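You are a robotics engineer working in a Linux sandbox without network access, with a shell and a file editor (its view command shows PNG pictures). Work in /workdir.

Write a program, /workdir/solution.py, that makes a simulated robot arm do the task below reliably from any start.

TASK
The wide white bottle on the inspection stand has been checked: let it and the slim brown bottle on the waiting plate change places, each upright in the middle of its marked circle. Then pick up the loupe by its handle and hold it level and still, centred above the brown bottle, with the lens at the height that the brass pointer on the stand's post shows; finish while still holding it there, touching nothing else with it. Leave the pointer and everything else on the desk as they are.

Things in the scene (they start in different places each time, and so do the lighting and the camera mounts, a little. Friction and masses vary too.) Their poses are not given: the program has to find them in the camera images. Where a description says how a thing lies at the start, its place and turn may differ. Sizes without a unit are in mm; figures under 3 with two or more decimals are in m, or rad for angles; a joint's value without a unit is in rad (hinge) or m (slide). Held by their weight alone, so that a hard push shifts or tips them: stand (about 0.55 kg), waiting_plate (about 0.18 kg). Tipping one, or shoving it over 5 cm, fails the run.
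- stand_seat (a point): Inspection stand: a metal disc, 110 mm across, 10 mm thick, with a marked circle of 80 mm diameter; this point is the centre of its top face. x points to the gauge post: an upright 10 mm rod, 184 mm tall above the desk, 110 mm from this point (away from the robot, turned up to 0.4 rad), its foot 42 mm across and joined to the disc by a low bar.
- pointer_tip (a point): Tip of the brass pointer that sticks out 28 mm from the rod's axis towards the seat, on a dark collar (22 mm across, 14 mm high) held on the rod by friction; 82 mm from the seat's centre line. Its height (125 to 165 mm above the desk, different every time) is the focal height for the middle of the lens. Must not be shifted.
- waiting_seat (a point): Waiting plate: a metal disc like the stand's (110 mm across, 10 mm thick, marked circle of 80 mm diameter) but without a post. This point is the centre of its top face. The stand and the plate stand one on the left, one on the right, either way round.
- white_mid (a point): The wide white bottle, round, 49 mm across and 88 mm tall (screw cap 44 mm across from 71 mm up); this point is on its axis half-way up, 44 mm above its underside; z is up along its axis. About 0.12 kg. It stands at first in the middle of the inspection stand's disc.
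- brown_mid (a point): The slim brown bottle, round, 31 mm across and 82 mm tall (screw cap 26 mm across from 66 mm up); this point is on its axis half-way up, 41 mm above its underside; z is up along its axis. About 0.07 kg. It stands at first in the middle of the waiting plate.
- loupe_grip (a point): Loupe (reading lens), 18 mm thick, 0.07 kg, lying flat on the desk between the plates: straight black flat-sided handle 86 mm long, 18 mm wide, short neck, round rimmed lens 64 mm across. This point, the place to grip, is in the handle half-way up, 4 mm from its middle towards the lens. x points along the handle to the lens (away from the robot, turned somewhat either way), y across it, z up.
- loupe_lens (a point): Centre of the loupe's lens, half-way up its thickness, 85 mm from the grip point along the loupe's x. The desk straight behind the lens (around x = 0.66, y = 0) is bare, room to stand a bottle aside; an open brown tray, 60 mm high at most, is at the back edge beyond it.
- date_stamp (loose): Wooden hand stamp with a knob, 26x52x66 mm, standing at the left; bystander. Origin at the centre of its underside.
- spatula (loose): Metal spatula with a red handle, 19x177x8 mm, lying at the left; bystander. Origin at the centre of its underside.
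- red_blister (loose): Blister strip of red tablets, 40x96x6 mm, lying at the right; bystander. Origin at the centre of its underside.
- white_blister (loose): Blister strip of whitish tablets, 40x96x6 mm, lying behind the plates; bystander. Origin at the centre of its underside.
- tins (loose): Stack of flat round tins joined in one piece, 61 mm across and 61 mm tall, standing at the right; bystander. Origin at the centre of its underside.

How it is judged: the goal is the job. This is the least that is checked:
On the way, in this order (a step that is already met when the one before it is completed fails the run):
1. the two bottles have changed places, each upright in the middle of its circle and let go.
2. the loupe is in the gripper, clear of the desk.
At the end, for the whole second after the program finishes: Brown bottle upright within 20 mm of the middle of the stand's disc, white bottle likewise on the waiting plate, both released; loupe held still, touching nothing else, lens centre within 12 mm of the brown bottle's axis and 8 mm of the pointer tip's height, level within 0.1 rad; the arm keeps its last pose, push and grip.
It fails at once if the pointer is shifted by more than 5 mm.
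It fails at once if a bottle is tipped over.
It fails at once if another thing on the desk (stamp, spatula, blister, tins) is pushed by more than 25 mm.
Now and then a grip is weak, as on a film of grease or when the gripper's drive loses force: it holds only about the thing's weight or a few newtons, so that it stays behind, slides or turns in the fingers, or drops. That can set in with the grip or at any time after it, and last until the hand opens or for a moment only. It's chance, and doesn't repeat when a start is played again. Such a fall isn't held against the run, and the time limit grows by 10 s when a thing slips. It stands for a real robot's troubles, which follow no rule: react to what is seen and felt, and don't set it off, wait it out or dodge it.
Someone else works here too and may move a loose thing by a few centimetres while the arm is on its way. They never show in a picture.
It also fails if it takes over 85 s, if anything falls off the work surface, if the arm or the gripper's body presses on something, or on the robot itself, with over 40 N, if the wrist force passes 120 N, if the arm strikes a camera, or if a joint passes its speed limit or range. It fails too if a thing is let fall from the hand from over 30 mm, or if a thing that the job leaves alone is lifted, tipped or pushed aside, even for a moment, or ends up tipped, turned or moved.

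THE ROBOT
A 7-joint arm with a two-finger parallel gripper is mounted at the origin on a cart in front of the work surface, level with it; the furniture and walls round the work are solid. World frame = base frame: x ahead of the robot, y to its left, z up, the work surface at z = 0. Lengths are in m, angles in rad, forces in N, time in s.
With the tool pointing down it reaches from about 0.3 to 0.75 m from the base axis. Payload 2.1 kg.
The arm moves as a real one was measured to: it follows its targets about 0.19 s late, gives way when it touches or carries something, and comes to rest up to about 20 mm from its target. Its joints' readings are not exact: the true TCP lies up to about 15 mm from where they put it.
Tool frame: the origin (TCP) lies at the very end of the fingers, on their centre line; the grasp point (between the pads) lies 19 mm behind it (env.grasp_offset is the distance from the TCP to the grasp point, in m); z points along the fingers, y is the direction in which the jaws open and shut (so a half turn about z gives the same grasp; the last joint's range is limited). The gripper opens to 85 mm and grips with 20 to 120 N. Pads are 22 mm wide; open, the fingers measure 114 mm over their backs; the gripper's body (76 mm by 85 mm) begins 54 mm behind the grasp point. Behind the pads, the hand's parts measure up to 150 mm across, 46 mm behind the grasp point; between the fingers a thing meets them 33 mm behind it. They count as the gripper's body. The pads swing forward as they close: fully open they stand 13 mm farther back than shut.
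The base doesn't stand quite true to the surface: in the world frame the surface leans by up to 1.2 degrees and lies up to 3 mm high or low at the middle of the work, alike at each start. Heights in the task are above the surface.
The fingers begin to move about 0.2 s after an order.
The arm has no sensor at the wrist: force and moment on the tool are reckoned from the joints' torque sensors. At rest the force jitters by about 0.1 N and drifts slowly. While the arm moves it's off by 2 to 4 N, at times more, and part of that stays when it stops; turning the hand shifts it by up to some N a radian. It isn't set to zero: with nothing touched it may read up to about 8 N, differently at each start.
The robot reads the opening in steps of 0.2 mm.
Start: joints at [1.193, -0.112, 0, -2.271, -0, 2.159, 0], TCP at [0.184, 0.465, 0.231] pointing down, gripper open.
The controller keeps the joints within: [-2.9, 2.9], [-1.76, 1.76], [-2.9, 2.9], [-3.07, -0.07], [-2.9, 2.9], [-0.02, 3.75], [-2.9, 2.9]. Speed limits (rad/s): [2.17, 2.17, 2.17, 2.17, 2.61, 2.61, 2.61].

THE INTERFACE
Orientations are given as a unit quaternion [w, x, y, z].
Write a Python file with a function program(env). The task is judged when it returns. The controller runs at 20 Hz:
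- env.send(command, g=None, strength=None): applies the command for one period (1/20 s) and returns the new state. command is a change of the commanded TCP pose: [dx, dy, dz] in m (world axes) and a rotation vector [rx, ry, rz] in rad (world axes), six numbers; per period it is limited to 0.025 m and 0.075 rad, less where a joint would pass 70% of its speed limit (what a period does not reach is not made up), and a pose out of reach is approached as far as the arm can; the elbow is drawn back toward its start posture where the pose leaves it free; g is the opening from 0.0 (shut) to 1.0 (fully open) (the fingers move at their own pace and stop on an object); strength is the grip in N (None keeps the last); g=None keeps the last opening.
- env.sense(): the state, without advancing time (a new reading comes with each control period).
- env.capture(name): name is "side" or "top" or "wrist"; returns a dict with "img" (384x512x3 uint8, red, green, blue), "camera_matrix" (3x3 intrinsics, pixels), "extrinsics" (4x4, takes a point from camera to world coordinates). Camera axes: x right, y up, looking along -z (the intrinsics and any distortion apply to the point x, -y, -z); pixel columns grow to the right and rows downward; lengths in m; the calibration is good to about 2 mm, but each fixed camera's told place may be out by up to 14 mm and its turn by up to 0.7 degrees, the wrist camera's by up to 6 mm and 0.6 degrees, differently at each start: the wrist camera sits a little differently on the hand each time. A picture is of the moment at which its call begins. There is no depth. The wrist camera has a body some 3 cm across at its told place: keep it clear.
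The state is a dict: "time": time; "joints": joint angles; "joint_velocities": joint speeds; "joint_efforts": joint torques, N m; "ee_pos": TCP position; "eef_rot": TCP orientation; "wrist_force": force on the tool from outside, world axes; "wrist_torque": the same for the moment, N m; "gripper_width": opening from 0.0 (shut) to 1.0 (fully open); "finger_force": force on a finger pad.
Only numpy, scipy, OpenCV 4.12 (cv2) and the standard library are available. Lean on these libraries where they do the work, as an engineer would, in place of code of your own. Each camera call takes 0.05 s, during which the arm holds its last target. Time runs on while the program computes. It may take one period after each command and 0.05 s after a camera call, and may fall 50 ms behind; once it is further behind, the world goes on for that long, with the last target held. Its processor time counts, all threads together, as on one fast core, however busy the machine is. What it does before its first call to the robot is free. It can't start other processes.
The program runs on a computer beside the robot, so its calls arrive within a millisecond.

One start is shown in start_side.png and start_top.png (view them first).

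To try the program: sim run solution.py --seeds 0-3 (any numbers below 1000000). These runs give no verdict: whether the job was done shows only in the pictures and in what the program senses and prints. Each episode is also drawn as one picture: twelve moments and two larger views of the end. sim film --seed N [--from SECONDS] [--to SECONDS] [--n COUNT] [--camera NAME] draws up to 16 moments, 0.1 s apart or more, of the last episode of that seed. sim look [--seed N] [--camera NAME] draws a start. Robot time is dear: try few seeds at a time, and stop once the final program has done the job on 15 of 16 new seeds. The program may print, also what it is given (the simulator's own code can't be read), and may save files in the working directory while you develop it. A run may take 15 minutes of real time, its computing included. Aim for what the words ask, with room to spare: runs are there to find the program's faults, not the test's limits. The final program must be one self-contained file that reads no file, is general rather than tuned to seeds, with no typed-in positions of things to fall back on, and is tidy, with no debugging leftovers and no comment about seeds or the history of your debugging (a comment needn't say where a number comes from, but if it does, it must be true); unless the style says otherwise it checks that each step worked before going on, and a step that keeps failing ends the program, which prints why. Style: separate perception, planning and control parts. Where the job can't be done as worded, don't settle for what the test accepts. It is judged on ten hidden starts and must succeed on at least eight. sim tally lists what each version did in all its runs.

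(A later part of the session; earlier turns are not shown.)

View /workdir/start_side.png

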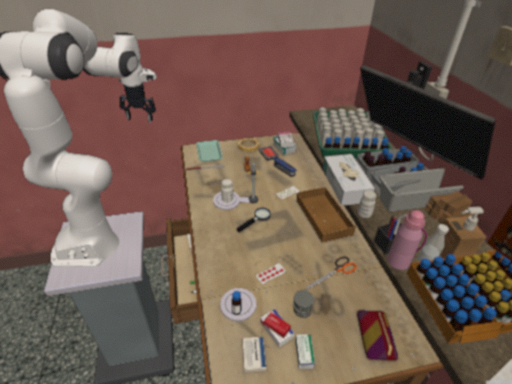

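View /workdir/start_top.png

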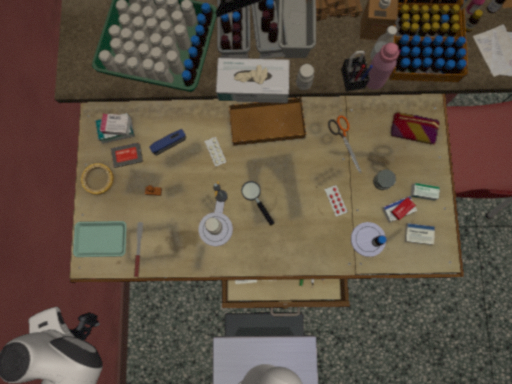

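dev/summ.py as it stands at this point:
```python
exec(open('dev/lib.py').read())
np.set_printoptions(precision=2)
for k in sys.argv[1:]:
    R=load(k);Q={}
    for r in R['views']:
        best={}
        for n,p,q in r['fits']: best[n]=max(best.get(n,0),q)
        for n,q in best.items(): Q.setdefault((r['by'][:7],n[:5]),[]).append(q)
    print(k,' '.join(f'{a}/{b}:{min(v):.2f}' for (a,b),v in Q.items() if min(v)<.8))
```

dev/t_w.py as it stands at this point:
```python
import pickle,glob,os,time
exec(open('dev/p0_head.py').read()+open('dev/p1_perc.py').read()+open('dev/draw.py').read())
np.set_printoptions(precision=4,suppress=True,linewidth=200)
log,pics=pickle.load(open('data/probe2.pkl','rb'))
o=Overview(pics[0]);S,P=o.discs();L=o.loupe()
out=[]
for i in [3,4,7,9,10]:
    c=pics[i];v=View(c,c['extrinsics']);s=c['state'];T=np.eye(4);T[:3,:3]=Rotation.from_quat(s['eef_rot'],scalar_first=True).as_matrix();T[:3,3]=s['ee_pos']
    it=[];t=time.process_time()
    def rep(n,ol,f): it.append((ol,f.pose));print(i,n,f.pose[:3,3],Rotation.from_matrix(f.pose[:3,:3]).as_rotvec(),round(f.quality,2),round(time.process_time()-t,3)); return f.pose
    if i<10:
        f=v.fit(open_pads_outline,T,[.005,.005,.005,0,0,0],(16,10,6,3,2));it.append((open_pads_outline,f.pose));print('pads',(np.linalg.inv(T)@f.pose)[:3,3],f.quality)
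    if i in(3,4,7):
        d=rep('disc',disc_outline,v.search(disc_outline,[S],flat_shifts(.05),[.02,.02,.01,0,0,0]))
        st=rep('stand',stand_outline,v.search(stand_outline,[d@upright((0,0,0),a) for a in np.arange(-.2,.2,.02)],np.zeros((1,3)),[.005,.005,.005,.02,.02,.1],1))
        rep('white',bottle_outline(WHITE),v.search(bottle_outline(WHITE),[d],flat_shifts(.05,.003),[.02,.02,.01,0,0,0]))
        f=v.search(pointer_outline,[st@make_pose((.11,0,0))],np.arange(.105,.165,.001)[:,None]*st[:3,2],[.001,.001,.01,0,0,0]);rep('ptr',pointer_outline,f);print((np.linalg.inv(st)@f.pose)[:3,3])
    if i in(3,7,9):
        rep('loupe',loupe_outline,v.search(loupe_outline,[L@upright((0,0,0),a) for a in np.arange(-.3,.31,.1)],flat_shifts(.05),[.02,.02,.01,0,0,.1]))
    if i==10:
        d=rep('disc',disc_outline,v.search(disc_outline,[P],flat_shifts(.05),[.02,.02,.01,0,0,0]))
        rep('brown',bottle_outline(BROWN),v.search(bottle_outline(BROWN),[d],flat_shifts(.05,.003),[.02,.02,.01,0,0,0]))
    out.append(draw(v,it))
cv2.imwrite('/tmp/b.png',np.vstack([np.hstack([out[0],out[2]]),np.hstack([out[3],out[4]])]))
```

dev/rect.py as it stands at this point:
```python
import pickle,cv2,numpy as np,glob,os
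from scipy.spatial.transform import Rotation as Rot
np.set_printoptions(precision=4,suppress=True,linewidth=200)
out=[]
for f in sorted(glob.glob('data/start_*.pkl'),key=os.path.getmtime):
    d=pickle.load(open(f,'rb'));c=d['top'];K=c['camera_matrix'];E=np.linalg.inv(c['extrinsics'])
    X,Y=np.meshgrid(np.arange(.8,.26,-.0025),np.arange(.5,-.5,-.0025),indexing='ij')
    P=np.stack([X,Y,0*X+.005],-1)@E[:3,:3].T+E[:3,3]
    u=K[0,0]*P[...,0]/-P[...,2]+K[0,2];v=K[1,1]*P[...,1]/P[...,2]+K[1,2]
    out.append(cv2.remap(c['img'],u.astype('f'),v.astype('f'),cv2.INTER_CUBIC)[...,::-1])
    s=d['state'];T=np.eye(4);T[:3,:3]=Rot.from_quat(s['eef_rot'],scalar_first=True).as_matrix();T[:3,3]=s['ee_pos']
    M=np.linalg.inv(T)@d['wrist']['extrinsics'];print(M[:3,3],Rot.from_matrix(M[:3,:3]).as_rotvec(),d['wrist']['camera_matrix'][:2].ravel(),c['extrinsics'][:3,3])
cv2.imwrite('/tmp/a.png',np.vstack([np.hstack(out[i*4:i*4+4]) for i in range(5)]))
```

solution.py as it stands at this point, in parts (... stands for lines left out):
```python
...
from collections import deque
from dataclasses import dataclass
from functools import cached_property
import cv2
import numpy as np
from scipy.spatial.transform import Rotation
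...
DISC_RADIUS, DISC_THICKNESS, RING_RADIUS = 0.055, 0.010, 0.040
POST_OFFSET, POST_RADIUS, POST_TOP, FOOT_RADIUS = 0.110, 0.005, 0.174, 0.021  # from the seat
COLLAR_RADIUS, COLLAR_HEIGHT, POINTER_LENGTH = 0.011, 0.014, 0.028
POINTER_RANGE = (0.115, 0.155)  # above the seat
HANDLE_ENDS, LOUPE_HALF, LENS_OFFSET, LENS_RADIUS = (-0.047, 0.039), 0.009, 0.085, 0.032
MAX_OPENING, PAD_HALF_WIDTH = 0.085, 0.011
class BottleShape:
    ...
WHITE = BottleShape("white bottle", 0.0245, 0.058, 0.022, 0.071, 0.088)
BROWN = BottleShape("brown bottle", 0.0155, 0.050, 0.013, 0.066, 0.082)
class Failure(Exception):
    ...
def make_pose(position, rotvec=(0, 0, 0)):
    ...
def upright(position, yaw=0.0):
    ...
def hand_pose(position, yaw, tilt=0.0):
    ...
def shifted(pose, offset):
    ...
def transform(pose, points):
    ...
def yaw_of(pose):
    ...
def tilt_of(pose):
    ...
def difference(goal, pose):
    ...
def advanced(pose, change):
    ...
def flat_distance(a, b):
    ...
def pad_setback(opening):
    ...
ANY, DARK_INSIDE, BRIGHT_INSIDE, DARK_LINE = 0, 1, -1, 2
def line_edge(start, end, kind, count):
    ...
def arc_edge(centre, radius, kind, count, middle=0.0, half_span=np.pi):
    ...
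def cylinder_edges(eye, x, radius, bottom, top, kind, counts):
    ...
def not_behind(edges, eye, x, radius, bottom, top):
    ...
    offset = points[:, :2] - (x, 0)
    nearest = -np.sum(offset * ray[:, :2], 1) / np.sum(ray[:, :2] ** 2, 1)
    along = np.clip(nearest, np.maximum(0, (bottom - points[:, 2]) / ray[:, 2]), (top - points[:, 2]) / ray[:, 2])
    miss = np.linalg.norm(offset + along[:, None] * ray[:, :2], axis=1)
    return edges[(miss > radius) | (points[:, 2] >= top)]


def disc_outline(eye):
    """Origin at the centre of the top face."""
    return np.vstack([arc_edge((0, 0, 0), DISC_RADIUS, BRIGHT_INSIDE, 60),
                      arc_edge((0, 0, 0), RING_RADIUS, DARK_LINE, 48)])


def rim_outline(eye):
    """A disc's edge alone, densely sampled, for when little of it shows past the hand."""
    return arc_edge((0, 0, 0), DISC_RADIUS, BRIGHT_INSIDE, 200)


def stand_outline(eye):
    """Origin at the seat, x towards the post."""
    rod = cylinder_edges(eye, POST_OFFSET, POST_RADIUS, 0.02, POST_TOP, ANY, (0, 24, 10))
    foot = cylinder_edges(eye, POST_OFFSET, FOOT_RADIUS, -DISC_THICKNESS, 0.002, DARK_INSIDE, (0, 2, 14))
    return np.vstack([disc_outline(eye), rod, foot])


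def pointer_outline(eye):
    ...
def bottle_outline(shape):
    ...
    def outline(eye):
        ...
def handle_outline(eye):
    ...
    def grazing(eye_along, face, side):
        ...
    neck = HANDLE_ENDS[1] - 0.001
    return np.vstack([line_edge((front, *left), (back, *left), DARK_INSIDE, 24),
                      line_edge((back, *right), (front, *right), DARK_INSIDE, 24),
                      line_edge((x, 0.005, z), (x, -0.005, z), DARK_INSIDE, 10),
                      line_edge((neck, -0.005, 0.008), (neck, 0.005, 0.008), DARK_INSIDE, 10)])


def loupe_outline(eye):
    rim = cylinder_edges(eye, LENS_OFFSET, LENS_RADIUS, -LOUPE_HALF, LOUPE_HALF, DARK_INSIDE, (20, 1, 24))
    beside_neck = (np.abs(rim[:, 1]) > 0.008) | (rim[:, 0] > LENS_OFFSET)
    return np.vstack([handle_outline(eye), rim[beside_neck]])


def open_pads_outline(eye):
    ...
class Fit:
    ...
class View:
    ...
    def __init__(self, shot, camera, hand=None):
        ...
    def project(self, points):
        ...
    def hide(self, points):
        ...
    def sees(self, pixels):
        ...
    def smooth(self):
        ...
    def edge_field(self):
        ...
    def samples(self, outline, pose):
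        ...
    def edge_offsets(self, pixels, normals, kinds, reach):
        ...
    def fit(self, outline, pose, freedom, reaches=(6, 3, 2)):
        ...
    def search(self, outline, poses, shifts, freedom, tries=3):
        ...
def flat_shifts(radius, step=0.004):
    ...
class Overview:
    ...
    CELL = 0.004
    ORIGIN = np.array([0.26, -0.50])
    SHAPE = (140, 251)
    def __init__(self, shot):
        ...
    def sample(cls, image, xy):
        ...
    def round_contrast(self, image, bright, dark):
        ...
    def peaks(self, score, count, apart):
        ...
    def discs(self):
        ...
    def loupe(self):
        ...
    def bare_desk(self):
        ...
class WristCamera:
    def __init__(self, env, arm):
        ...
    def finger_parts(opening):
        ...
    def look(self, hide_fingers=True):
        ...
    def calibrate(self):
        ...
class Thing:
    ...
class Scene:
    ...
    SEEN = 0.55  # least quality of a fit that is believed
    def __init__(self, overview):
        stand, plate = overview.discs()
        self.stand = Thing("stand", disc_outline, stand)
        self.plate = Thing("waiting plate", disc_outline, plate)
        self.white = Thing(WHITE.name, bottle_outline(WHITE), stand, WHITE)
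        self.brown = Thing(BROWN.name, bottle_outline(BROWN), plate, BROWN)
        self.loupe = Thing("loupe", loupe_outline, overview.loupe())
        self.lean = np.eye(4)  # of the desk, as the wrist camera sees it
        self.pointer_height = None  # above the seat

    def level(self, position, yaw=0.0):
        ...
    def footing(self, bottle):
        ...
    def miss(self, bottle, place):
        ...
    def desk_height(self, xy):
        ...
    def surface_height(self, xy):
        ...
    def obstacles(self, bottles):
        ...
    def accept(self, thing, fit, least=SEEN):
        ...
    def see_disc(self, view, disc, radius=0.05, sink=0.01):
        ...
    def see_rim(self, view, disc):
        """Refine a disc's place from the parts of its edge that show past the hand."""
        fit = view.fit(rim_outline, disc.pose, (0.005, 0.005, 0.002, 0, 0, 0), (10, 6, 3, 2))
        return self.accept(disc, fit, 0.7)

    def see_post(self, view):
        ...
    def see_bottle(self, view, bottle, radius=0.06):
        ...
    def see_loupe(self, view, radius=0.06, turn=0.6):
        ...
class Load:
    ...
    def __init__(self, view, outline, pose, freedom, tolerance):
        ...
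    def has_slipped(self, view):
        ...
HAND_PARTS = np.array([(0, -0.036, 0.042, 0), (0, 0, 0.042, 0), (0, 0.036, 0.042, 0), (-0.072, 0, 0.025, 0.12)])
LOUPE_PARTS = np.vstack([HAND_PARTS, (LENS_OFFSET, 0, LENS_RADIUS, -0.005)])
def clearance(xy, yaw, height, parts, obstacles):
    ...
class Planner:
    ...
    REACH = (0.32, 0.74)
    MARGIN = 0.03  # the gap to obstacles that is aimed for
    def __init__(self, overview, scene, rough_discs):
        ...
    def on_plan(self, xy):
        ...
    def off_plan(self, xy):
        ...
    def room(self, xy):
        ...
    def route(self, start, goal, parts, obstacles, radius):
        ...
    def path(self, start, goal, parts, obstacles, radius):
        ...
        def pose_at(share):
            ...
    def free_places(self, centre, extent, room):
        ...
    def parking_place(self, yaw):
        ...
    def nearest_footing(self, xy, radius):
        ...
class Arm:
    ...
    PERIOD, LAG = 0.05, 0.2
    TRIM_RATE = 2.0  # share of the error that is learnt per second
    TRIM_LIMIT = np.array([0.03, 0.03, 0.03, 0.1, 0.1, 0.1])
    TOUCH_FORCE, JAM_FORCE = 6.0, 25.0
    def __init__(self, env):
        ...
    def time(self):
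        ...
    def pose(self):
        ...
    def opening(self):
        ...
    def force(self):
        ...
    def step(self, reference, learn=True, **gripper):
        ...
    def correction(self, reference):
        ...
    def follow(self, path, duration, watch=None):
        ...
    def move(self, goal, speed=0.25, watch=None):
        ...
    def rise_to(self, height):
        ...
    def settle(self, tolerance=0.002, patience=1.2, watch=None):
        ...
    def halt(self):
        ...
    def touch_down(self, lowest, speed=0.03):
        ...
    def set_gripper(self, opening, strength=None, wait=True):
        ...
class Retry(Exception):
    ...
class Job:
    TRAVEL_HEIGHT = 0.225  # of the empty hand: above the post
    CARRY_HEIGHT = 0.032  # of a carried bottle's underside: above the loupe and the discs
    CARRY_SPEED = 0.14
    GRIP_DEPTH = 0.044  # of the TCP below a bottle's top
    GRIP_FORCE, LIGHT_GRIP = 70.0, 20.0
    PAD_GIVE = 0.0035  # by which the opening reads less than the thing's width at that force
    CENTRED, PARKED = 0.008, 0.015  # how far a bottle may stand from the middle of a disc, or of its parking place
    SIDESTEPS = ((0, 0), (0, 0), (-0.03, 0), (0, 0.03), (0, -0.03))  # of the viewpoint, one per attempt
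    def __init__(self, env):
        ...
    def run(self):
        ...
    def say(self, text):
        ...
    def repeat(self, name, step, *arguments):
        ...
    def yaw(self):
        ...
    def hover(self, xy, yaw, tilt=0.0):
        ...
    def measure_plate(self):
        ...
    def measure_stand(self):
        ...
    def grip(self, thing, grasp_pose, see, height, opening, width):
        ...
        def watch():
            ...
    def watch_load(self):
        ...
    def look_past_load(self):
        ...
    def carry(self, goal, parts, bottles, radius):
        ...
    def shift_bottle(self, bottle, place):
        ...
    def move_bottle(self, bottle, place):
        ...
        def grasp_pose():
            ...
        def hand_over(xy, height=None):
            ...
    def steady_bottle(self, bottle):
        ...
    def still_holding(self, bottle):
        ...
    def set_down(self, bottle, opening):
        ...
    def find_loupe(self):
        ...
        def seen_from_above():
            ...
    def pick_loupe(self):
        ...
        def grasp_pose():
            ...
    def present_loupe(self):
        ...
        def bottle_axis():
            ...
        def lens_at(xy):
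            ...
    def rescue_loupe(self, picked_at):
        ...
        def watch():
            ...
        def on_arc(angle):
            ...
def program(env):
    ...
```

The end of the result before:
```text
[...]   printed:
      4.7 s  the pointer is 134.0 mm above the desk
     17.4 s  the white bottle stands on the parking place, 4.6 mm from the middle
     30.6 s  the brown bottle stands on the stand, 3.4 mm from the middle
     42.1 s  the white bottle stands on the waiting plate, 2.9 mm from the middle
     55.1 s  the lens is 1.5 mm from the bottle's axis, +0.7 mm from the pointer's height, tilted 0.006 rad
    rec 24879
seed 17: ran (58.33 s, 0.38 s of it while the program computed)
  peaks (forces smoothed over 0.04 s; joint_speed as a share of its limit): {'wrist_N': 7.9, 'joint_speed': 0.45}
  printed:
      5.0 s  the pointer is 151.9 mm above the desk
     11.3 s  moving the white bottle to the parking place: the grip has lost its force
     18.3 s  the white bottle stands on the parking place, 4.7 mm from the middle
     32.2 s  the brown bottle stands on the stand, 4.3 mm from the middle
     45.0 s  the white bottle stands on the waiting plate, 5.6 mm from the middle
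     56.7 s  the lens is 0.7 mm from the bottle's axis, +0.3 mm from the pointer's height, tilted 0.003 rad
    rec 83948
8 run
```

```bash
cd /workdir; K="53734 88639 30914 68661 08759 04495 24879 83948"; python3 dev/valid.py $K; python3 dev/summ.py $K;  python3 - <<'E'
exec(open('dev/lib.py').read())
for k in "53734 88639 30914 68661 08759 04495 24879 83948".split():
    R=load(k);e=[(s['ee_pos'][2]-ref[2,3])*1e3 for (ref,s,_),(r0,_,_) in zip(R['steps'][6:],R['steps']) if s['finger_force']>30 and flat_distance(ref,r0)>.03 and ref[2,3]<.1];print(k,round(min(e),1),round(max(e),1), 'end v',np.abs(R['extra']['end']['joint_velocities']).max().round(3),(R['extra']['end']['ee_pos']-R['steps'][-1][1]['ee_pos'])*1e3)
R=load('08759');steps(R,47,53,3)
R=load('83948');listing(R,42.3,45.1);steps(R,42.5,45,2)
E
sim film --seed 14 --from 47.5 --to 56 --n 12
```

```text
53734 side lens-want [ 1.4  0.  -0.8] q1.00 (collar [ 0.8 -0.  -0.6]) top lens-want [ 2.2 -0.3  0. ] q0.60 (collar [ 0.8 -2.1  0. ]) 
88639 side lens-want [ 1.5 -0.   2.4] q0.95 (collar [-0.1  0.  -1.4]) top lens-want [2.9 1.1 0. ] q0.58 (collar [-0.6 -1.2  0. ]) 
30914 side lens-want [-0.5 -0.   3. ] q1.00 (collar [ 0.1 -0.  -1.9]) top lens-want [-1.7  0.7  0. ] q0.45 (collar [-1.3 -2.9  0. ]) 
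68661 side lens-want [-0.6  0.   2.9] q1.00 (collar [ 1.2 -0.  -0.5]) top lens-want [-2.9  3.6  0. ] q0.77 (collar [-1.8 -1.8  0. ]) 
08759 side lens-want [ 1.4  0.  -4.3] q0.98 (collar [-1.   0.  -1.8]) top lens-want [2.4 1.  0. ] q0.77 (collar [-0.6 -0.7  0. ]) 
04495 side lens-want [ 0.9  0.  -1.3] q0.86 (collar [-0.3  0.  -3.4]) top lens-want [ 1.9 -1.5  0. ] q0.49 (collar [-0.5 -2.8  0. ]) 
24879 side lens-want [-1.   0.   0.8] q1.00 (collar [ 0.3  0.  -1.7]) top lens-want [-1.2  6.1  0. ] q0.50 (collar [-0.9 -0.3  0. ]) 
83948 side lens-want [1.  0.  0.1] q0.79 (collar [ 0.3  0.  -1.7]) top lens-want [ 2.5 -1.2  0. ] q0.26 (collar [-0.7 -2.5  0. ]) 
53734 hover/disc_:0.80 hover/point:0.75 grip/disc_:0.74 shift_b/disc_:0.57
88639 hover/disc_:0.80 hover/point:0.60 grip/disc_:0.67 shift_b/disc_:0.72 watch/loupe:0.76
30914 hover/disc_:0.80 hover/point:0.71 grip/disc_:0.75 shift_b/disc_:0.73
68661 hover/point:0.79 grip/disc_:0.77 shift_b/disc_:0.73
08759 hover/disc_:0.78 hover/point:0.79 grip/disc_:0.75 shift_b/disc_:0.69
04495 hover/point:0.69 grip/disc_:0.77 shift_b/disc_:0.73
24879 grip/disc_:0.74 shift_b/disc_:0.69
83948 hover/disc_:0.79 hover/point:0.73 grip/disc_:0.76 shift_b/disc_:0.62
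53734 -8.6 9.3 end v 0.003 [-0.  -0.2  0. ]
88639 -6.9 7.7 end v 0.003 [-0.1 -0.  -0.2]
30914 -5.6 8.2 end v 0.002 [-0.1 -0.2 -0. ]
68661 -9.0 11.8 end v 0.001 [ 0.1 -0.2  0.1]
08759 -7.0 8.2 end v 0.001 [-0.  -0.1  0. ]
04495 -9.3 11.0 end v 0.002 [-0.1  0.1 -0.2]
24879 -5.2 8.1 end v 0.002 [ 0.5 -0.2 -0. ]
83948 -8.5 9.3 end v 0.002 [ 0.  -0.  -0.3]
47.08 [620.6 -93.4  11.3] [ 0.  -0.2 -0.2  0.8 -0.3  6.4] [ 6.4 -1.7 -0.8] [ 0.7  1.7 -1.6] 30.9 0.0
47.23 [621.9 -93.6  12. ] [ 1.3 -0.4  0.6  0.5 -2.5  7.5] [ 6.4 -1.7 -0.8] [ 2.6  1.5 -1.3] 16.0 72.7
47.48 [621.9 -93.6  11.5] [ 1.2 -0.4 -3.8  1.  -2.   8.7] [ 5.9 -1.6 -0.7] [ 4.1  1.1 -0.2] 16.0 72.9
47.77 [624.7 -94.1  13.9] [  4.1  -0.9 -30.   -0.6  -7.4  10.1] [ 4.5 -1.2 -0.7] [ 1.5  0.1 -2.1] 16.0 72.8
48.08 [630.1 -94.2  42.2] [  9.5  -1.  -46.2  -0.8 -16.7   7.8] [-0.7 -0.4 -0.7] [ 2.   3.2 -4.1] 16.0 72.8
48.38 [627.  -92.9  92.1] [  6.4   0.3 -36.7   3.1  -8.8   2.9] [-5.4 -0.3 -0.7] [ 1.9  2.9 -1.6] 16.0 72.8
48.67 [621.8 -92.2 129.2] [  1.2   1.  -17.9   3.8  -3.9   0.7] [-7.1 -0.8 -0.7] [ 3.8  2.1 -1.4] 16.0 72.7
48.92 [619.9 -92.5 139.6] [-0.4 -0.2  1.6 -0.7  0.5 -0.3] [-7.1 -1.  -0.7] [ 1.7  4.1 -2.4] 15.7 73.5
49.08 [617.9 -92.6 137.2] [-2.5 -0.3 -0.8 -0.   5.5 -0.9] [-7.1 -1.  -0.7] [ 3.4  0.1 -2.1] 15.7 73.5
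49.23 [616.6 -92.7 135.4] [-4.4 -0.8 -2.4  0.5  9.  -1.3] [-6.7 -1.  -0.4] [ 2.6  4.1 -2.5] 15.7 73.5
49.38 [616.6 -92.1 135.1] [-13.8  -6.5  -0.1   1.5   8.9  -1.4] [-6.7 -0.7 -0.1] [ 1.9  2.  -2.7] 15.7 73.5
49.52 [618.4 -87.2 133.9] [-29.2 -13.    3.7   3.4   8.2  -2. ] [-6.7 -0.7 -0.1] [ 3.   1.1 -1.8] 15.7 73.5
49.67 [630.  -77.2 131.8] [-35.9 -15.3   6.8   5.2  -0.   -2.3] [-6.7 -0.7 -0.1] [ 0.6  0.1 -1.9] 15.7 73.5
49.83 [648.4 -64.8 126.9] [-30.1 -11.2   5.4   4.4  -9.8  -1.2] [-6.7 -0.7 -0.1] [ 4.4  2.1 -1.4] 15.7 73.6
49.98 [663.6 -54.1 120.3] [-17.5  -2.4  -0.4   2.5  -9.1   0.6] [-6.7 -0.7 -0.1] [ 2.4  3.  -2.3] 15.7 73.6
50.12 [671.4 -50.3 115.5] [-7.7  2.7 -4.3  0.9 -5.4  1.9] [-5.9 -1.   0.3] [ 1.1  1.3 -2.2] 15.7 73.6
50.27 [672.8 -50.7 113.9] [-0.6  6.  -2.6  0.3 -3.2  2.1] [-5.9 -1.4  0.7] [ 2.2  1.2 -0.4] 15.7 73.6
50.42 [672.2 -53.1 113.7] [ 7.6  9.2  3.  -0.9 -2.  -0.5] [-5.9 -1.4  0.7] [ 1.3  1.9 -1. ] 15.7 73.6
50.58 [666.9 -58.8 109. ] [12.6 10.1  7.5 -1.8  8.7 -8.5] [-5.9 -1.4  0.7] [ 2.5  4.  -2.3] 15.7 73.6
50.73 [657.1 -66.3  98.3] [ 13.4   9.7   9.3  -2.7  23.2 -19. ] [-5.9 -1.4  0.7] [ 2.1  1.9 -0.5] 15.7 73.6
50.88 [648.1 -73.8  84.1] [ 13.7   8.4  10.3  -3.6  21.6 -24.9] [-5.9 -1.4  0.7] [ 2.5  2.6 -1.7] 15.7 73.6
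51.02 [638.3 -80.7  68.5] [ 10.8   6.5  11.2  -3.7  16.  -21.1] [-5.9 -1.4  0.7] [ 1.7  1.7 -1.4] 15.7 73.6
51.17 [628.3 -86.2  53.9] [  5.1   4.2  12.6  -3.8  10.6 -14.6] [-5.9 -1.4  0.7] [ 1.   2.8 -1.3] 15.7 73.6
51.33 [619.9 -89.7  41.8] [-1.3  2.5 14.2 -3.9  6.4 -8.6] [-5.9 -1.4  0.7] [ 2.4  1.2 -1.3] 15.7 73.6
51.48 [615.6 -91.7  30.7] [-5.   1.3 13.1 -4.4  1.9 -4.2] [-5.9 -1.4  0.7] [1.5 3.  1.4] 15.7 74.1
51.62 [618.3 -93.3  27.4] [ -2.3  -0.1  15.2  -6.4 -12.3   0.5] [-4.9 -1.5  0.7] [0.9 1.3 4.7] 15.7 74.4
51.77 [619.2 -93.9  26.7] [ -1.4  -0.7  15.3  -6.9 -15.7   2.5] [-4.5 -1.3  0.7] [1.1 2.7 4. ] 15.7 74.5
51.92 [619.1 -94.   26.4] [ -1.5  -0.8  15.   -6.9 -15.6   3. ] [-4.  -1.1 -0.8] [2.1 2.4 4.9] 15.7 74.5
52.08 [619.1 -93.9  26.4] [ -1.5  -0.7  14.9  -6.9 -15.5   3. ] [-3.6 -0.9 -5.2] [2.4 2.8 6.2] 15.7 74.5
52.23 [618.8 -94.1  25.2] [ -1.8  -0.9  13.8  -6.6 -14.1   2.8] [-3.  -0.6 -9.5] [1.2 4.1 6.3] 15.7 74.3
52.38 [618.3 -94.   21.2] [-2.3 -0.8  9.8 -5.6 -9.4  2.7] [ -2.8  -0.6 -10.8] [2.9 2.  6.8] 15.7 74.5
52.52 [617.5 -94.1  15.6] [-3.1 -0.9  4.1 -4.5 -2.6  2.6] [ -2.8  -0.6 -10.8] [4.4 1.4 0.9] 21.5 0.0
52.67 [612.7 -93.7   4.7] [-7.9 -0.5 -6.7 -3.  13.   2.8] [ -2.8  -0.6 -10.8] [-0.6 -5.7 22.5] 43.1 14.4
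52.83 [613.8 -95.4   5. ] [-6.8 -2.2 -6.4 -3.7 11.2  1.8] [ -2.8  -0.6 -10.8] [1.4 0.5 3.7] 44.1 1.7
52.98 [613.8 -95.4   5. ] [ -6.8  -2.2 -16.1  -3.7  11.2   1.8] [ -0.8   0.1 -10. ] [0.7 0.7 3.6] 44.1 1.8
42.33 watch_load [ 534.6 -173.7   77.8] white  [ 535.1 -173.3   31.7] 0.99
42.42 watch_load [ 533.9 -173.2   73.9] white  [ 534.1 -172.7   27.8] 0.99
42.52 watch_load [ 533.9 -173.1   71.5] white  [ 533.9 -172.5   25.4] 1.00
42.62 watch_load [ 534.5 -173.1   70.8] white  [ 534.6 -172.6   24.6] 0.99
42.73 watch_load [ 535.2 -173.2   71. ] white  [ 535.3 -172.7   24.9] 1.00
42.83 watch_load [ 535.8 -173.3   71.3] white  [ 535.9 -172.7   25.2] 1.00
45.02 shift_bottle [ 543.5 -176.   129.9] disc_o [ 539.2 -176.4   15.1] 0.76 white  [ 543.6 -176.3   15.1] 0.95
42.58 [ 534.5 -173.1   70.7] [-2.8  1.9  0.1  9.2 16.6  1. ] [5.2 0.4 2.7] [ 7.9 -0.8 -1.1] 44.2 71.3
42.77 [ 535.8 -173.4   71.4] [-1.6  1.7  0.7 10.5 14.1  0.4] [ 5.9 -0.3  2.5] [ 5.4 -0.4 -2.6] 44.2 71.3
42.92 [ 536.4 -173.5   71.5] [-0.9  1.6  3.8 11.1 11.9  0.1] [ 6.2 -0.8  2.1] [ 6.9 -0.9 -3.1] 44.2 71.3
43.02 [ 537.7 -173.8   71.3] [ 0.4  1.2  6.6 10.1  7.2 -0.2] [ 6.2 -1.1  2.1] [ 7.5  1.  -2.6] 44.2 71.3
43.12 [ 539.1 -174.2   69.7] [ 1.8  0.8  8.   8.8  2.4 -0.4] [ 6.  -1.3  2.1] [ 7.   0.5 -1.2] 44.2 71.3
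43.23 [ 539.9 -174.4   66.7] [ 2.6  0.6  8.1  8.  -0.2 -0.6] [ 5.5 -1.4  2.1] [ 7.3 -1.3 -1.1] 44.2 71.3
43.33 [ 540.3 -174.6   63.2] [ 2.9  0.4  7.6  7.6 -1.3 -0.8] [ 4.9 -1.5  2.1] [ 8.2 -2.5 -1.1] 44.2 71.3
43.42 [ 541.8 -174.7   62.7] [ 4.5  0.4 10.1  6.9 -6.4 -0.7] [ 4.1 -1.6  2.1] [6.6 0.4 2.3] 44.2 71.8
43.52 [ 542.  -174.9   62.7] [ 4.7  0.2 13.1  7.9 -7.8 -1.5] [ 3.1 -1.6  2.1] [ 5.3 -0.8  4.1] 44.2 71.9
43.62 [ 542.3 -175.    62.6] [ 5.   0.   0.9  8.1 -9.1 -1. ] [ 3.1 -1.6  2.1] [ 4.8 -1.6  4.3] 44.2 72.1
43.73 [ 542.3 -175.3   62.8] [ 4.9 -0.3  1.1  6.  -8.5  3.2] [ 3.1 -1.6  2.1] [ 6.2 -0.2  2.4] 44.2 71.8
43.83 [ 542.1 -175.3   62.6] [ 4.8 -0.2  0.9  5.2 -7.7  6.3] [ 3.1 -1.6  2.1] [ 7.3 -0.3 -0.1] 50.1 0.0
43.92 [ 542.  -175.5   62.5] [ 4.6 -0.5  0.8  5.  -7.3  8. ] [ 3.1 -1.6  2.1] [6.9 0.2 0.5] 64.6 0.0
44.02 [ 541.7 -175.9   62.3] [ 4.4 -0.8  0.6  5.1 -7.   9.1] [ 3.1 -1.6  2.1] [ 7.5 -1.3 -0.3] 78.2 0.0
44.12 [ 541.6 -176.2   62.3] [ 4.3 -1.1  0.6  5.3 -6.9 10. ] [ 3.1 -1.6  2.1] [ 7.7 -1.4 -0.5] 85.0 0.0
44.23 [ 541.5 -176.2   62.2] [ 4.2 -1.2  0.5  5.5 -6.7 11.3] [ 3.1 -1.6  2.1] [ 8.  -1.6 -0.9] 85.0 0.0
44.33 [ 541.5 -176.1   62.1] [ 4.2 -1.1 -5.6  5.8 -6.6 12.7] [ 2.3 -1.4  2.2] [ 8.2 -1.1 -0.6] 85.0 0.0
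44.42 [ 541.5 -176.4   62.2] [  4.1  -1.3 -21.3   4.9  -6.4  15. ] [ 1.5 -1.2  2.2] [ 8.  -0.9 -1. ] 85.0 0.0
44.52 [ 542.6 -177.4   65.4] [  5.3  -2.4 -38.2   0.3 -10.5  17.3] [ 0.5 -0.7  2.2] [ 7.2 -0.6 -2.3] 85.0 0.0
44.62 [ 544.  -178.    75.8] [  6.7  -2.9 -45.1  -3.7 -14.1  16.4] [-0.8 -0.2  2.2] [ 8.1  0.4 -3. ] 85.0 0.0
44.73 [ 544.6 -177.5   93.2] [  7.2  -2.4 -36.1  -3.4 -13.7  13.9] [-2.2  0.4  2.2] [ 6.5 -0.9 -1.5] 85.0 0.0
44.83 [ 544.5 -176.6  112.3] [  7.1  -1.6 -17.3  -1.9 -16.3  10.8] [-2.9  0.6  2.2] [ 8.3  0.3 -1.6] 85.0 0.0
44.92 [ 543.8 -176.   126.1] [  6.4  -1.   -3.5  -0.7 -20.    7.9] [-4.3  0.8  2.2] [ 5.5  0.1 -0.9] 85.0 0.0
picture: /workdir/pics/part_0_14.png
```

View /workdir/pics/part_0_14.png

```bash
cd /workdir; python3 - <<'E'
exec(open('dev/lib.py').read())
R=load('08759');steps(R,48.6,49.0);listing(R,45,47.6)
for k in "53734 88639 30914 68661 08759 04495 24879 83948".split():
    R=load(k);r=R['views'][-1];v=view(r)
    ps=[(r['by'][:4],int(r['hand'][2,3]*1e3),round(f[1][2,3]*1e3,1),round(-np.arcsin(f[1][2,0]),3),round((f[1]@make_pose((.085,0,0)))[2,3]*1e3,1)) for r in R['views'] for f in r['fits'] if f[0]=='loupe_outline']
    print(k,ps[0],ps[1],ps[-1],'inhand',R['scene']['load'][:3,3]*1e3,(R['scene']['load']@make_pose((.085,0,0)))[:3,3]*1e3,'stand',R['scene']['stand'][:2,3]*1e3,R['scene']['stand'][:2,2]*100)
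    print('    ',[round(f[1][2,3]*1e3,1) for r in R['views'] for f in r['fits'] if f[0] in('disc_outline','rim_outline') and flat_distance(f[1],R['scene']['stand'])<.03])
sheet([tile(load(k)['views'][j]) for k in "88639 04495 30914 83948".split() for j in range(5) if len(load(k)['views'][j]['fits'])>2],4,'/tmp/b.png')
E
```

View /tmp/b.png

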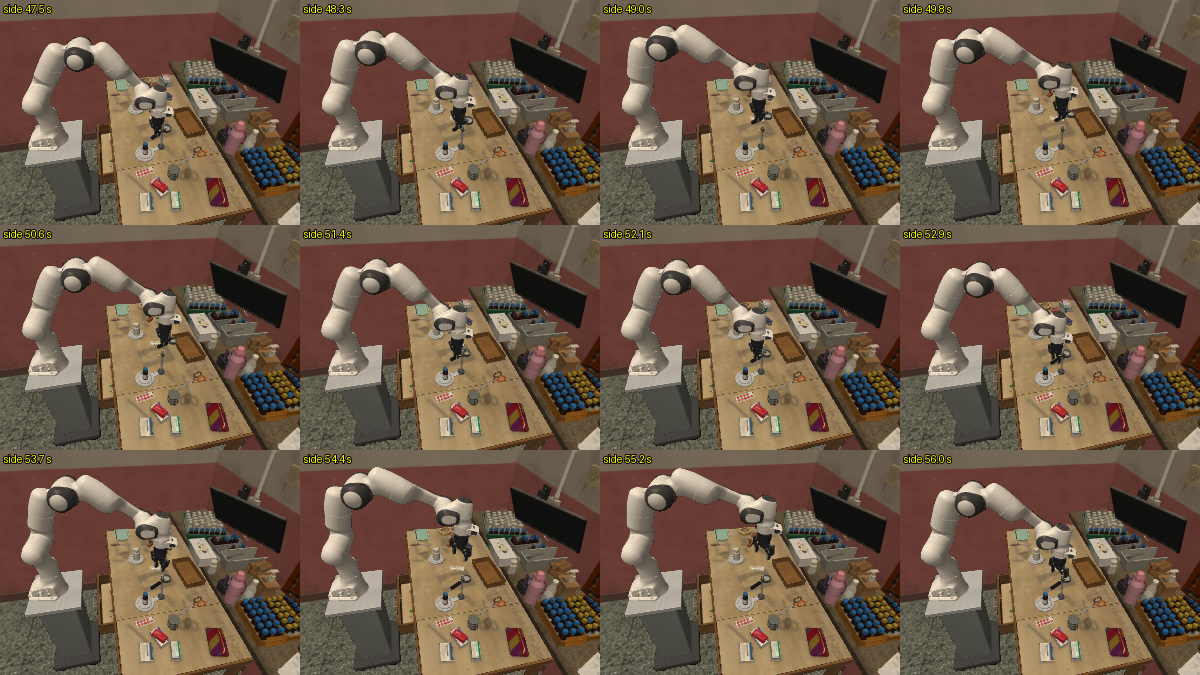

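```text
48.67 [621.8 -92.2 129.2] [  1.2   1.  -17.9   3.8  -3.9   0.7] [-7.1 -0.8 -0.7] [ 3.8  2.1 -1.4] 16.0 72.7
48.77 [620.7 -92.2 135.8] [  0.1   1.  -11.5   3.3  -3.4   0.3] [-7.1 -1.  -0.7] [ 1.   1.9 -1.1] 17.6 9.4
48.88 [620.  -92.4 139.2] [-0.3 -0.1  1.2 -0.4  0.4 -0.2] [-7.1 -1.  -0.7] [ 3.7  3.  -2.4] 15.7 73.5
48.92 [619.9 -92.5 139.6] [-0.4 -0.2  1.6 -0.7  0.5 -0.3] [-7.1 -1.  -0.7] [ 1.7  4.1 -2.4] 15.7 73.5
48.98 [619.6 -92.6 139.2] [-0.8 -0.3  1.2 -0.5  1.5 -0.5] [-7.1 -1.  -0.7] [ 2.9  3.1 -0.9] 15.7 73.5
45.02 watch [626.5 -97.5  85.8] loupe_ [620.8 -95.2  17.5] 0.91
45.12 watch [626.4 -97.4  84.6] loupe_ [620.9 -95.2  17.4] 0.92
45.23 watch [625.  -96.9  81. ] loupe_ [620.8 -95.   17.4] 0.88
45.33 watch [622.8 -96.2  74.4] loupe_ [620.7 -94.7  17.4] 0.89
45.42 watch [620.6 -95.4  64.7] loupe_ [620.7 -94.4  17.4] 0.88
45.52 watch [618.9 -94.7  52.9] loupe_ [620.6 -94.   17.4] 0.87
45.62 watch [617.7 -94.2  40.7] loupe_ [620.6 -93.7  17.5] 0.88
45.73 watch [617.  -93.8  29.7] loupe_ [620.4 -93.4  17.6] 0.86
45.83 watch [616.  -93.5  20.9] loupe_ [620.4 -93.1  17.4] 0.88
45.98 watch [615.1 -93.3  14.1] loupe_ [620.3 -92.9  17.5] 0.94
46.08 watch [615.2 -92.7  13.6] loupe_ [620.2 -92.9  17.5] 0.94
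46.17 watch [616.2 -91.9  14.2] loupe_ [620.3 -92.9  17.5] 0.92
46.27 watch [617.1 -91.5  14.8] loupe_ [620.3 -93.   17.6] 0.92
46.38 watch [617.9 -91.5  15.3] loupe_ [620.4 -93.   17.5] 0.89
46.48 watch [618.4 -91.7  15.6] loupe_ [620.2 -93.1  17.7] 0.89
46.58 watch [618.9 -92.   15.5] loupe_ [620.3 -93.1  17.4] 0.89
46.67 watch [619.3 -92.4  14.9] loupe_ [620.3 -93.1  17.4] 0.89
46.77 watch [619.6 -92.8  14. ] loupe_ [620.2 -93.1  17.4] 0.91
47.33 pick_loupe [622.  -93.7  11.9] handle [621.6 -93.5  17.6] 1.00 handle [621.5 -93.5  17.6] 1.00
47.42 watch_load [621.8 -93.7  11.5] handle [621.4 -93.5  17.3] 1.00
47.52 watch_load [621.8 -93.7  11.5] handle [621.4 -93.5  17.2] 1.00
53734 ('hove', 229, np.float64(16.7), np.float64(-0.019), np.float64(18.3)) ('grip', 82, np.float64(15.5), np.float64(-0.023), np.float64(17.4)) ('watc', 12, np.float64(15.8), np.float64(-0.027), np.float64(18.1)) inhand [ 0.2 -0.  -5.9] [85.2 -0.1 -7.2] stand [499.1 122.5] [-2.3  0.5]
     [np.float64(18.8), np.float64(15.4), np.float64(15.7), np.float64(16.1), np.float64(15.8), np.float64(16.1), np.float64(17.1), np.float64(16.9)]
88639 ('hove', 232, np.float64(16.6), np.float64(-0.031), np.float64(19.3)) ('grip', 81, np.float64(16.4), np.float64(-0.033), np.float64(19.2)) ('watc', 12, np.float64(16.5), np.float64(-0.04), np.float64(19.9)) inhand [ 1.2  0.1 -6. ] [86.2 -0.5 -6.7] stand [548.1 167.1] [-4.  -0.4]
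     [np.float64(20.1), np.float64(15.7), np.float64(16.6), np.float64(16.8), np.float64(16.8), np.float64(19.3), np.float64(19.0)]
30914 ('hove', 233, np.float64(15.8), np.float64(-0.013), np.float64(16.9)) ('grip', 83, np.float64(15.1), np.float64(-0.023), np.float64(17.0)) ('watc', 11, np.float64(15.3), np.float64(-0.028), np.float64(17.7)) inhand [-0.2 -0.1 -2.8] [84.8  0.2 -4.4] stand [ 612.2 -181.8] [-3.   2.1]
     [np.float64(19.9), np.float64(16.4), np.float64(16.6), np.float64(17.0), np.float64(16.8), np.float64(18.4), np.float64(17.7)]
68661 ('hove', 229, np.float64(15.1), np.float64(-0.006), np.float64(15.7)) ('grip', 85, np.float64(14.7), np.float64(-0.017), np.float64(16.1)) ('watc', 11, np.float64(14.4), np.float64(-0.024), np.float64(16.5)) inhand [-0.3  0.  -5.3] [84.7  0.3 -6.7] stand [ 461.6 -172.1] [-1.7  0.9]
     [np.float64(15.9), np.float64(14.6), np.float64(14.7), np.float64(14.7), np.float64(14.9), np.float64(14.6), np.float64(14.9)]
08759 ('hove', 227, np.float64(18.8), np.float64(-0.005), np.float64(19.3)) ('grip', 84, np.float64(17.2), np.float64(-0.012), np.float64(18.3)) ('watc', 12, np.float64(17.3), np.float64(-0.016), np.float64(18.6)) inhand [-0.7 -0.2 -6.4] [84.3 -0.1 -7.5] stand [ 518.1 -222.5] [-2.4  2.5]
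     [np.float64(15.8), np.float64(13.6), np.float64(15.0), np.float64(15.2), np.float64(14.8), np.float64(17.0), np.float64(14.9)]
04495 ('hove', 232, np.float64(15.8), np.float64(-0.034), np.float64(18.7)) ('grip', 83, np.float64(15.9), np.float64(-0.036), np.float64(18.9)) ('watc', 11, np.float64(15.6), np.float64(-0.038), np.float64(18.8)) inhand [ 0.6 -0.  -6.4] [85.6 -0.1 -6.5] stand [594.6 171.9] [-4.4  0.7]
     [np.float64(21.0), np.float64(17.3), np.float64(17.5), np.float64(17.8), np.float64(18.0), np.float64(19.4), np.float64(19.7)]
24879 ('hove', 234, np.float64(14.3), np.float64(-0.035), np.float64(17.3)) ('grip', 81, np.float64(14.7), np.float64(-0.032), np.float64(17.5)) ('watc', 11, np.float64(14.8), np.float64(-0.037), np.float64(18.0)) inhand [ 0.3  0.  -2.8] [85.3  0.3 -3. ] stand [ 625.3 -182.7] [-3.4  1.7]
     [np.float64(19.3), np.float64(16.1), np.float64(16.5), np.float64(17.0), np.float64(16.6), np.float64(16.9), np.float64(16.6)]
83948 ('hove', 226, np.float64(16.1), np.float64(-0.029), np.float64(18.5)) ('grip', 84, np.float64(15.6), np.float64(-0.029), np.float64(18.1)) ('watc', 12, np.float64(16.0), np.float64(-0.034), np.float64(18.8)) inhand [ 1.8  0.1 -5.2] [86.8 -0.4 -5.2] stand [595.3 237.5] [-3.7 -0.5]
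     [np.float64(21.2), np.float64(17.4), np.float64(17.9), np.float64(18.6), np.float64(18.3), np.float64(18.0), np.float64(19.3), np.float64(19.7)]
```

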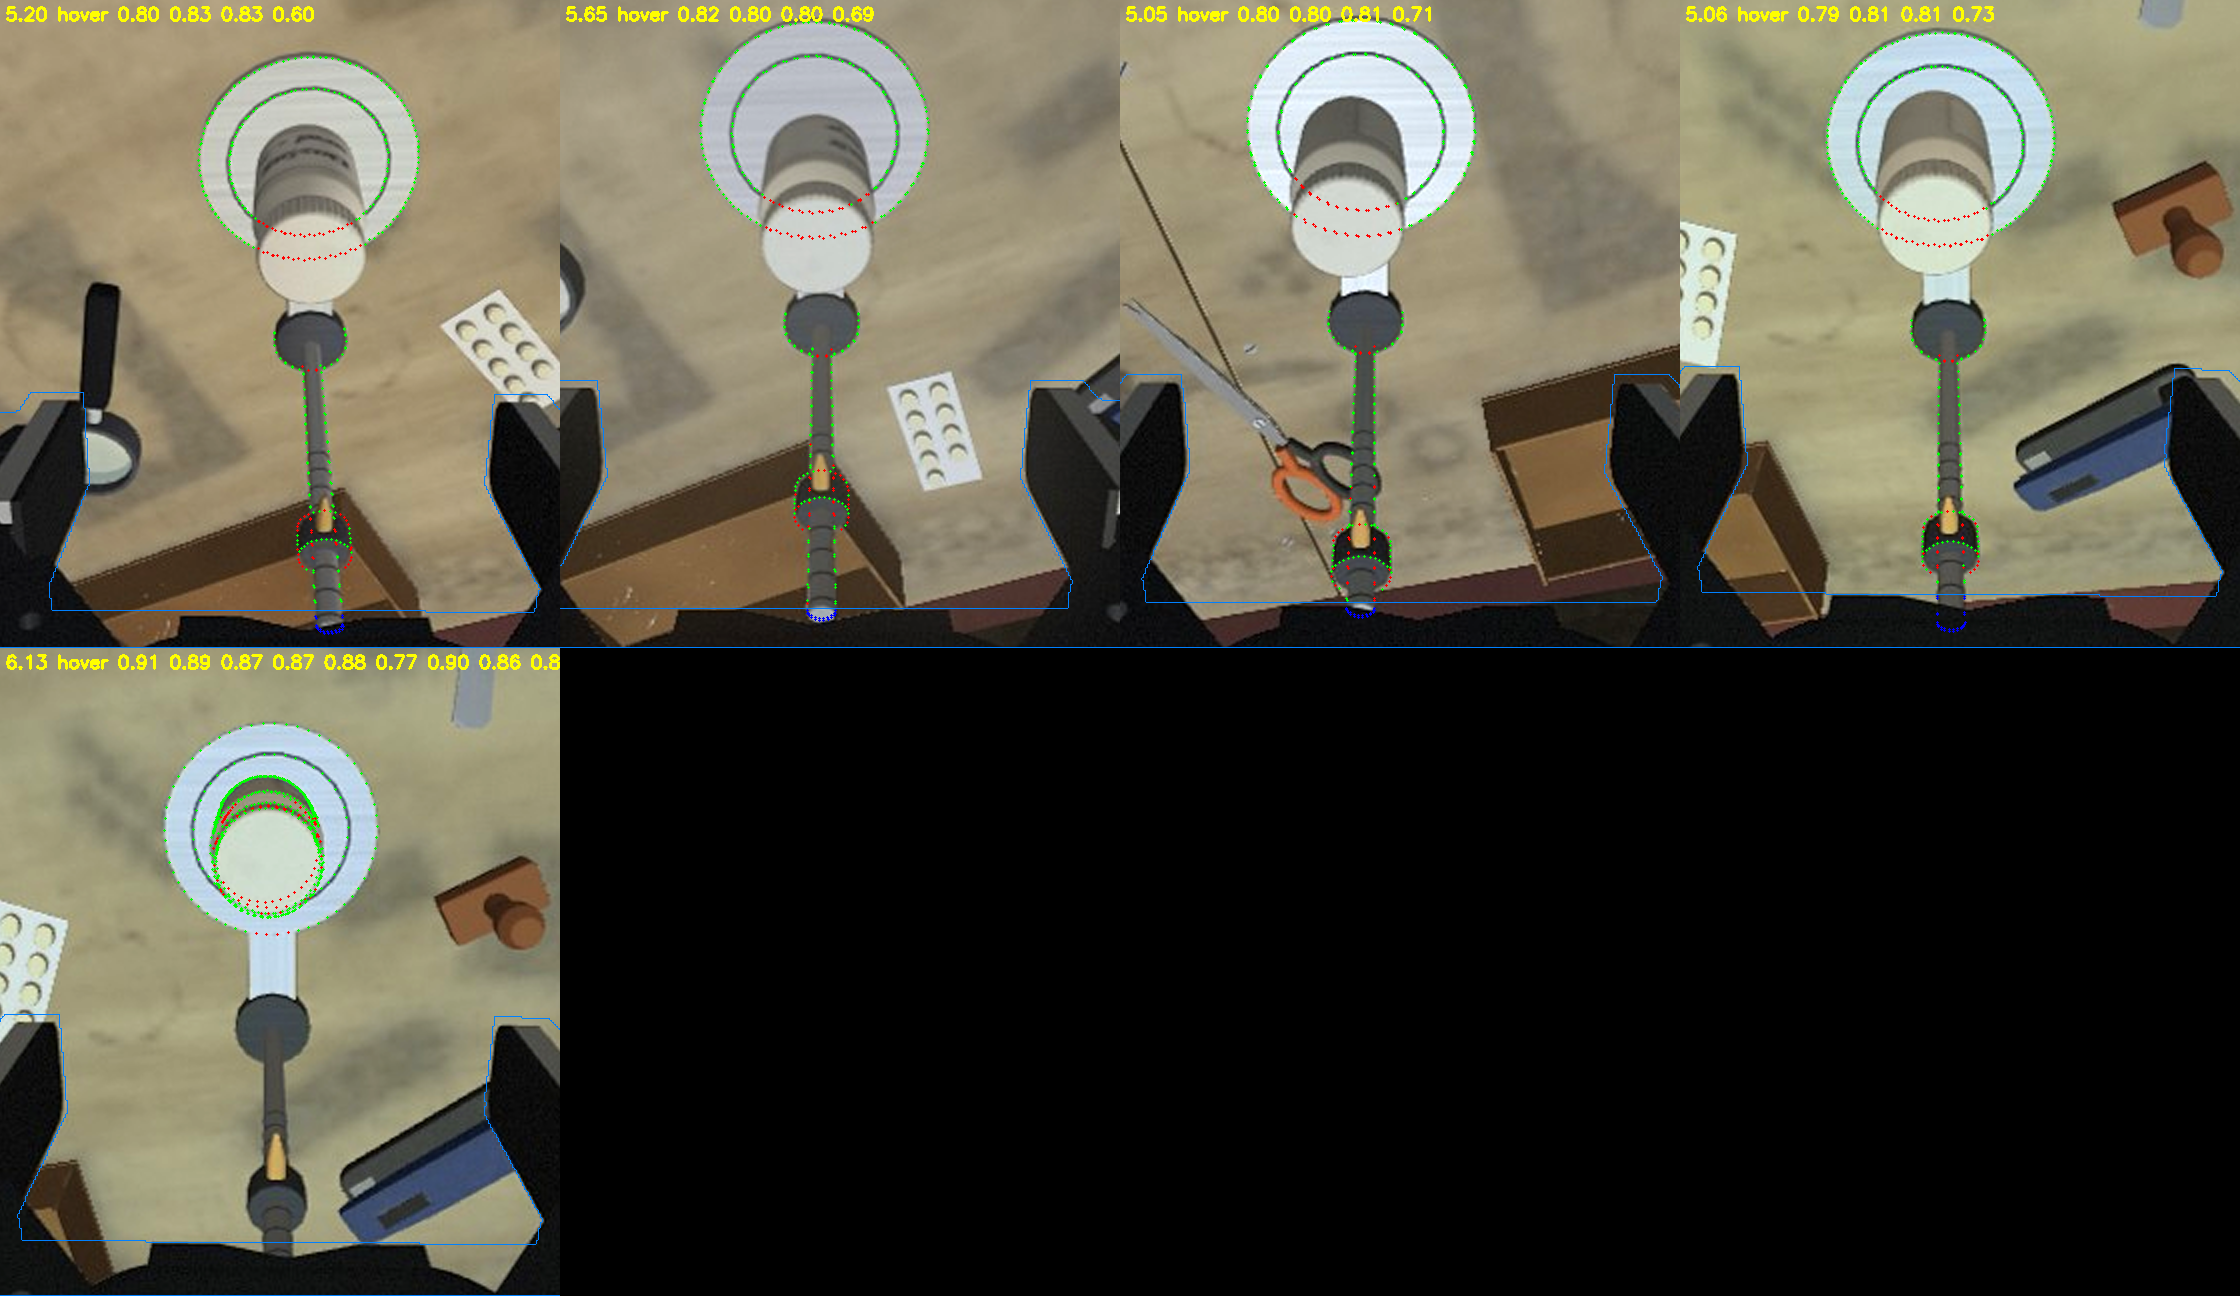

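```bash
cd /workdir; cat > dev/clear.py <<'E'
exec(open('dev/lib.py').read())
def rect(T,p,hx,hy):
    q=transform(np.linalg.inv(T),(p[0],p[1],T[2,3]));return np.hypot(max(abs(q[0])-hx,0),max(abs(q[1])-hy,0))
for k in sys.argv[1:]:
    R=load(k);S=R['scene'];post=transform(S['stand'],(.11,0,.1));tip=transform(S['stand'],(.082,0,.14))
    L=[f[1] for r in R['views'] for f in r['fits'] if f[0]=='loupe_outline'];tL=[r['t'] for r in R['views'] for f in r['fits'] if f[0]=='loupe_outline'][0]
    g=[];gb=[];gl=[]
    for ref,s,_ in R['steps']:
        T=make_pose(s['ee_pos'],Rotation.from_quat(s['eef_rot'],scalar_first=True).as_rotvec())
        if T[2,3]<.19: g.append((min(rect(T,post,.038,.075)-.011,rect(T,tip,.038,.075)),s['time']))
        if s['time']>tL and T[2,3]<.06: gb+=[(rect(T,S['white'][:3,3],.038,.075)-.0245,s['time']),(rect(T,S['brown'][:3,3],.038,.075)-.0155,s['time'])]
    for r in R['views']:
        for n,p,q in r['fits']:
            if 'bottle' in n and r['by']=='watch_load':
                q=transform(np.linalg.inv(L[1]),p[:3,3]);d=min(np.hypot(q[0]-.085,q[1])-.032,np.hypot(max(abs(q[0]+.004)-.043,0),q[1])-.009)-(.0245 if 'wh' in n else .0155)
                if d<.003: gl.append(q[2]-.009)
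    print(k,'hand-post %.0f@%.0f'%(min(g)[0]*1e3,min(g)[1]),'hand-bottles at loupe %.0f'%(min(gb)[0]*1e3),'over loupe %.1f'%(min(gl)*1e3) if gl else '')
E
python3 dev/clear.py $(ls data/rec_* | sed 's/.*_//;s/.pkl//'); python3 - <<'E'
exec(open('dev/lib.py').read())
for f in sorted(glob.glob('data/start_*.pkl'),key=os.path.getmtime):
    d=pickle.load(open(f,'rb'));o=Overview(d['top']);sc=Scene(o);pl=Planner(o,sc,(sc.stand.pose,sc.plate.pose));pk=pl.parking_place(yaw_of(sc.stand.pose));print(int(pl.room(pk[None,None,:2,3])[0,0]*1e3),end=' ')
E
```

```text
02742 hand-post 32@10 hand-bottles at loupe 135 
04495 hand-post 22@8 hand-bottles at loupe 114 over loupe 20.3
08445 hand-post 22@55 hand-bottles at loupe 57 
08759 hand-post -6@44 hand-bottles at loupe 85 
09174 hand-post 36@31 hand-bottles at loupe 72 
15512 hand-post 23@10 hand-bottles at loupe 67 
24879 hand-post 29@11 hand-bottles at loupe 114 over loupe 12.0
27206 hand-post 18@25 hand-bottles at loupe 111 over loupe 13.9
30914 hand-post 28@11 hand-bottles at loupe 149 
46482 hand-post 31@30 hand-bottles at loupe 33 
51108 hand-post 36@10 hand-bottles at loupe 90 
51819 hand-post 21@11 hand-bottles at loupe 94 
53734 hand-post 28@14 hand-bottles at loupe 120 
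68661 hand-post 23@11 hand-bottles at loupe 68 over loupe 15.0
83948 hand-post 33@32 hand-bottles at loupe 14 over loupe 18.8
88639 hand-post 31@12 hand-bottles at loupe 87 
90012 hand-post 41@31 hand-bottles at loupe 97 over loupe 12.2
64 81 75 118 82 82 101 75 78 78 76 75 74 77 77 85 84 89 80 74
```

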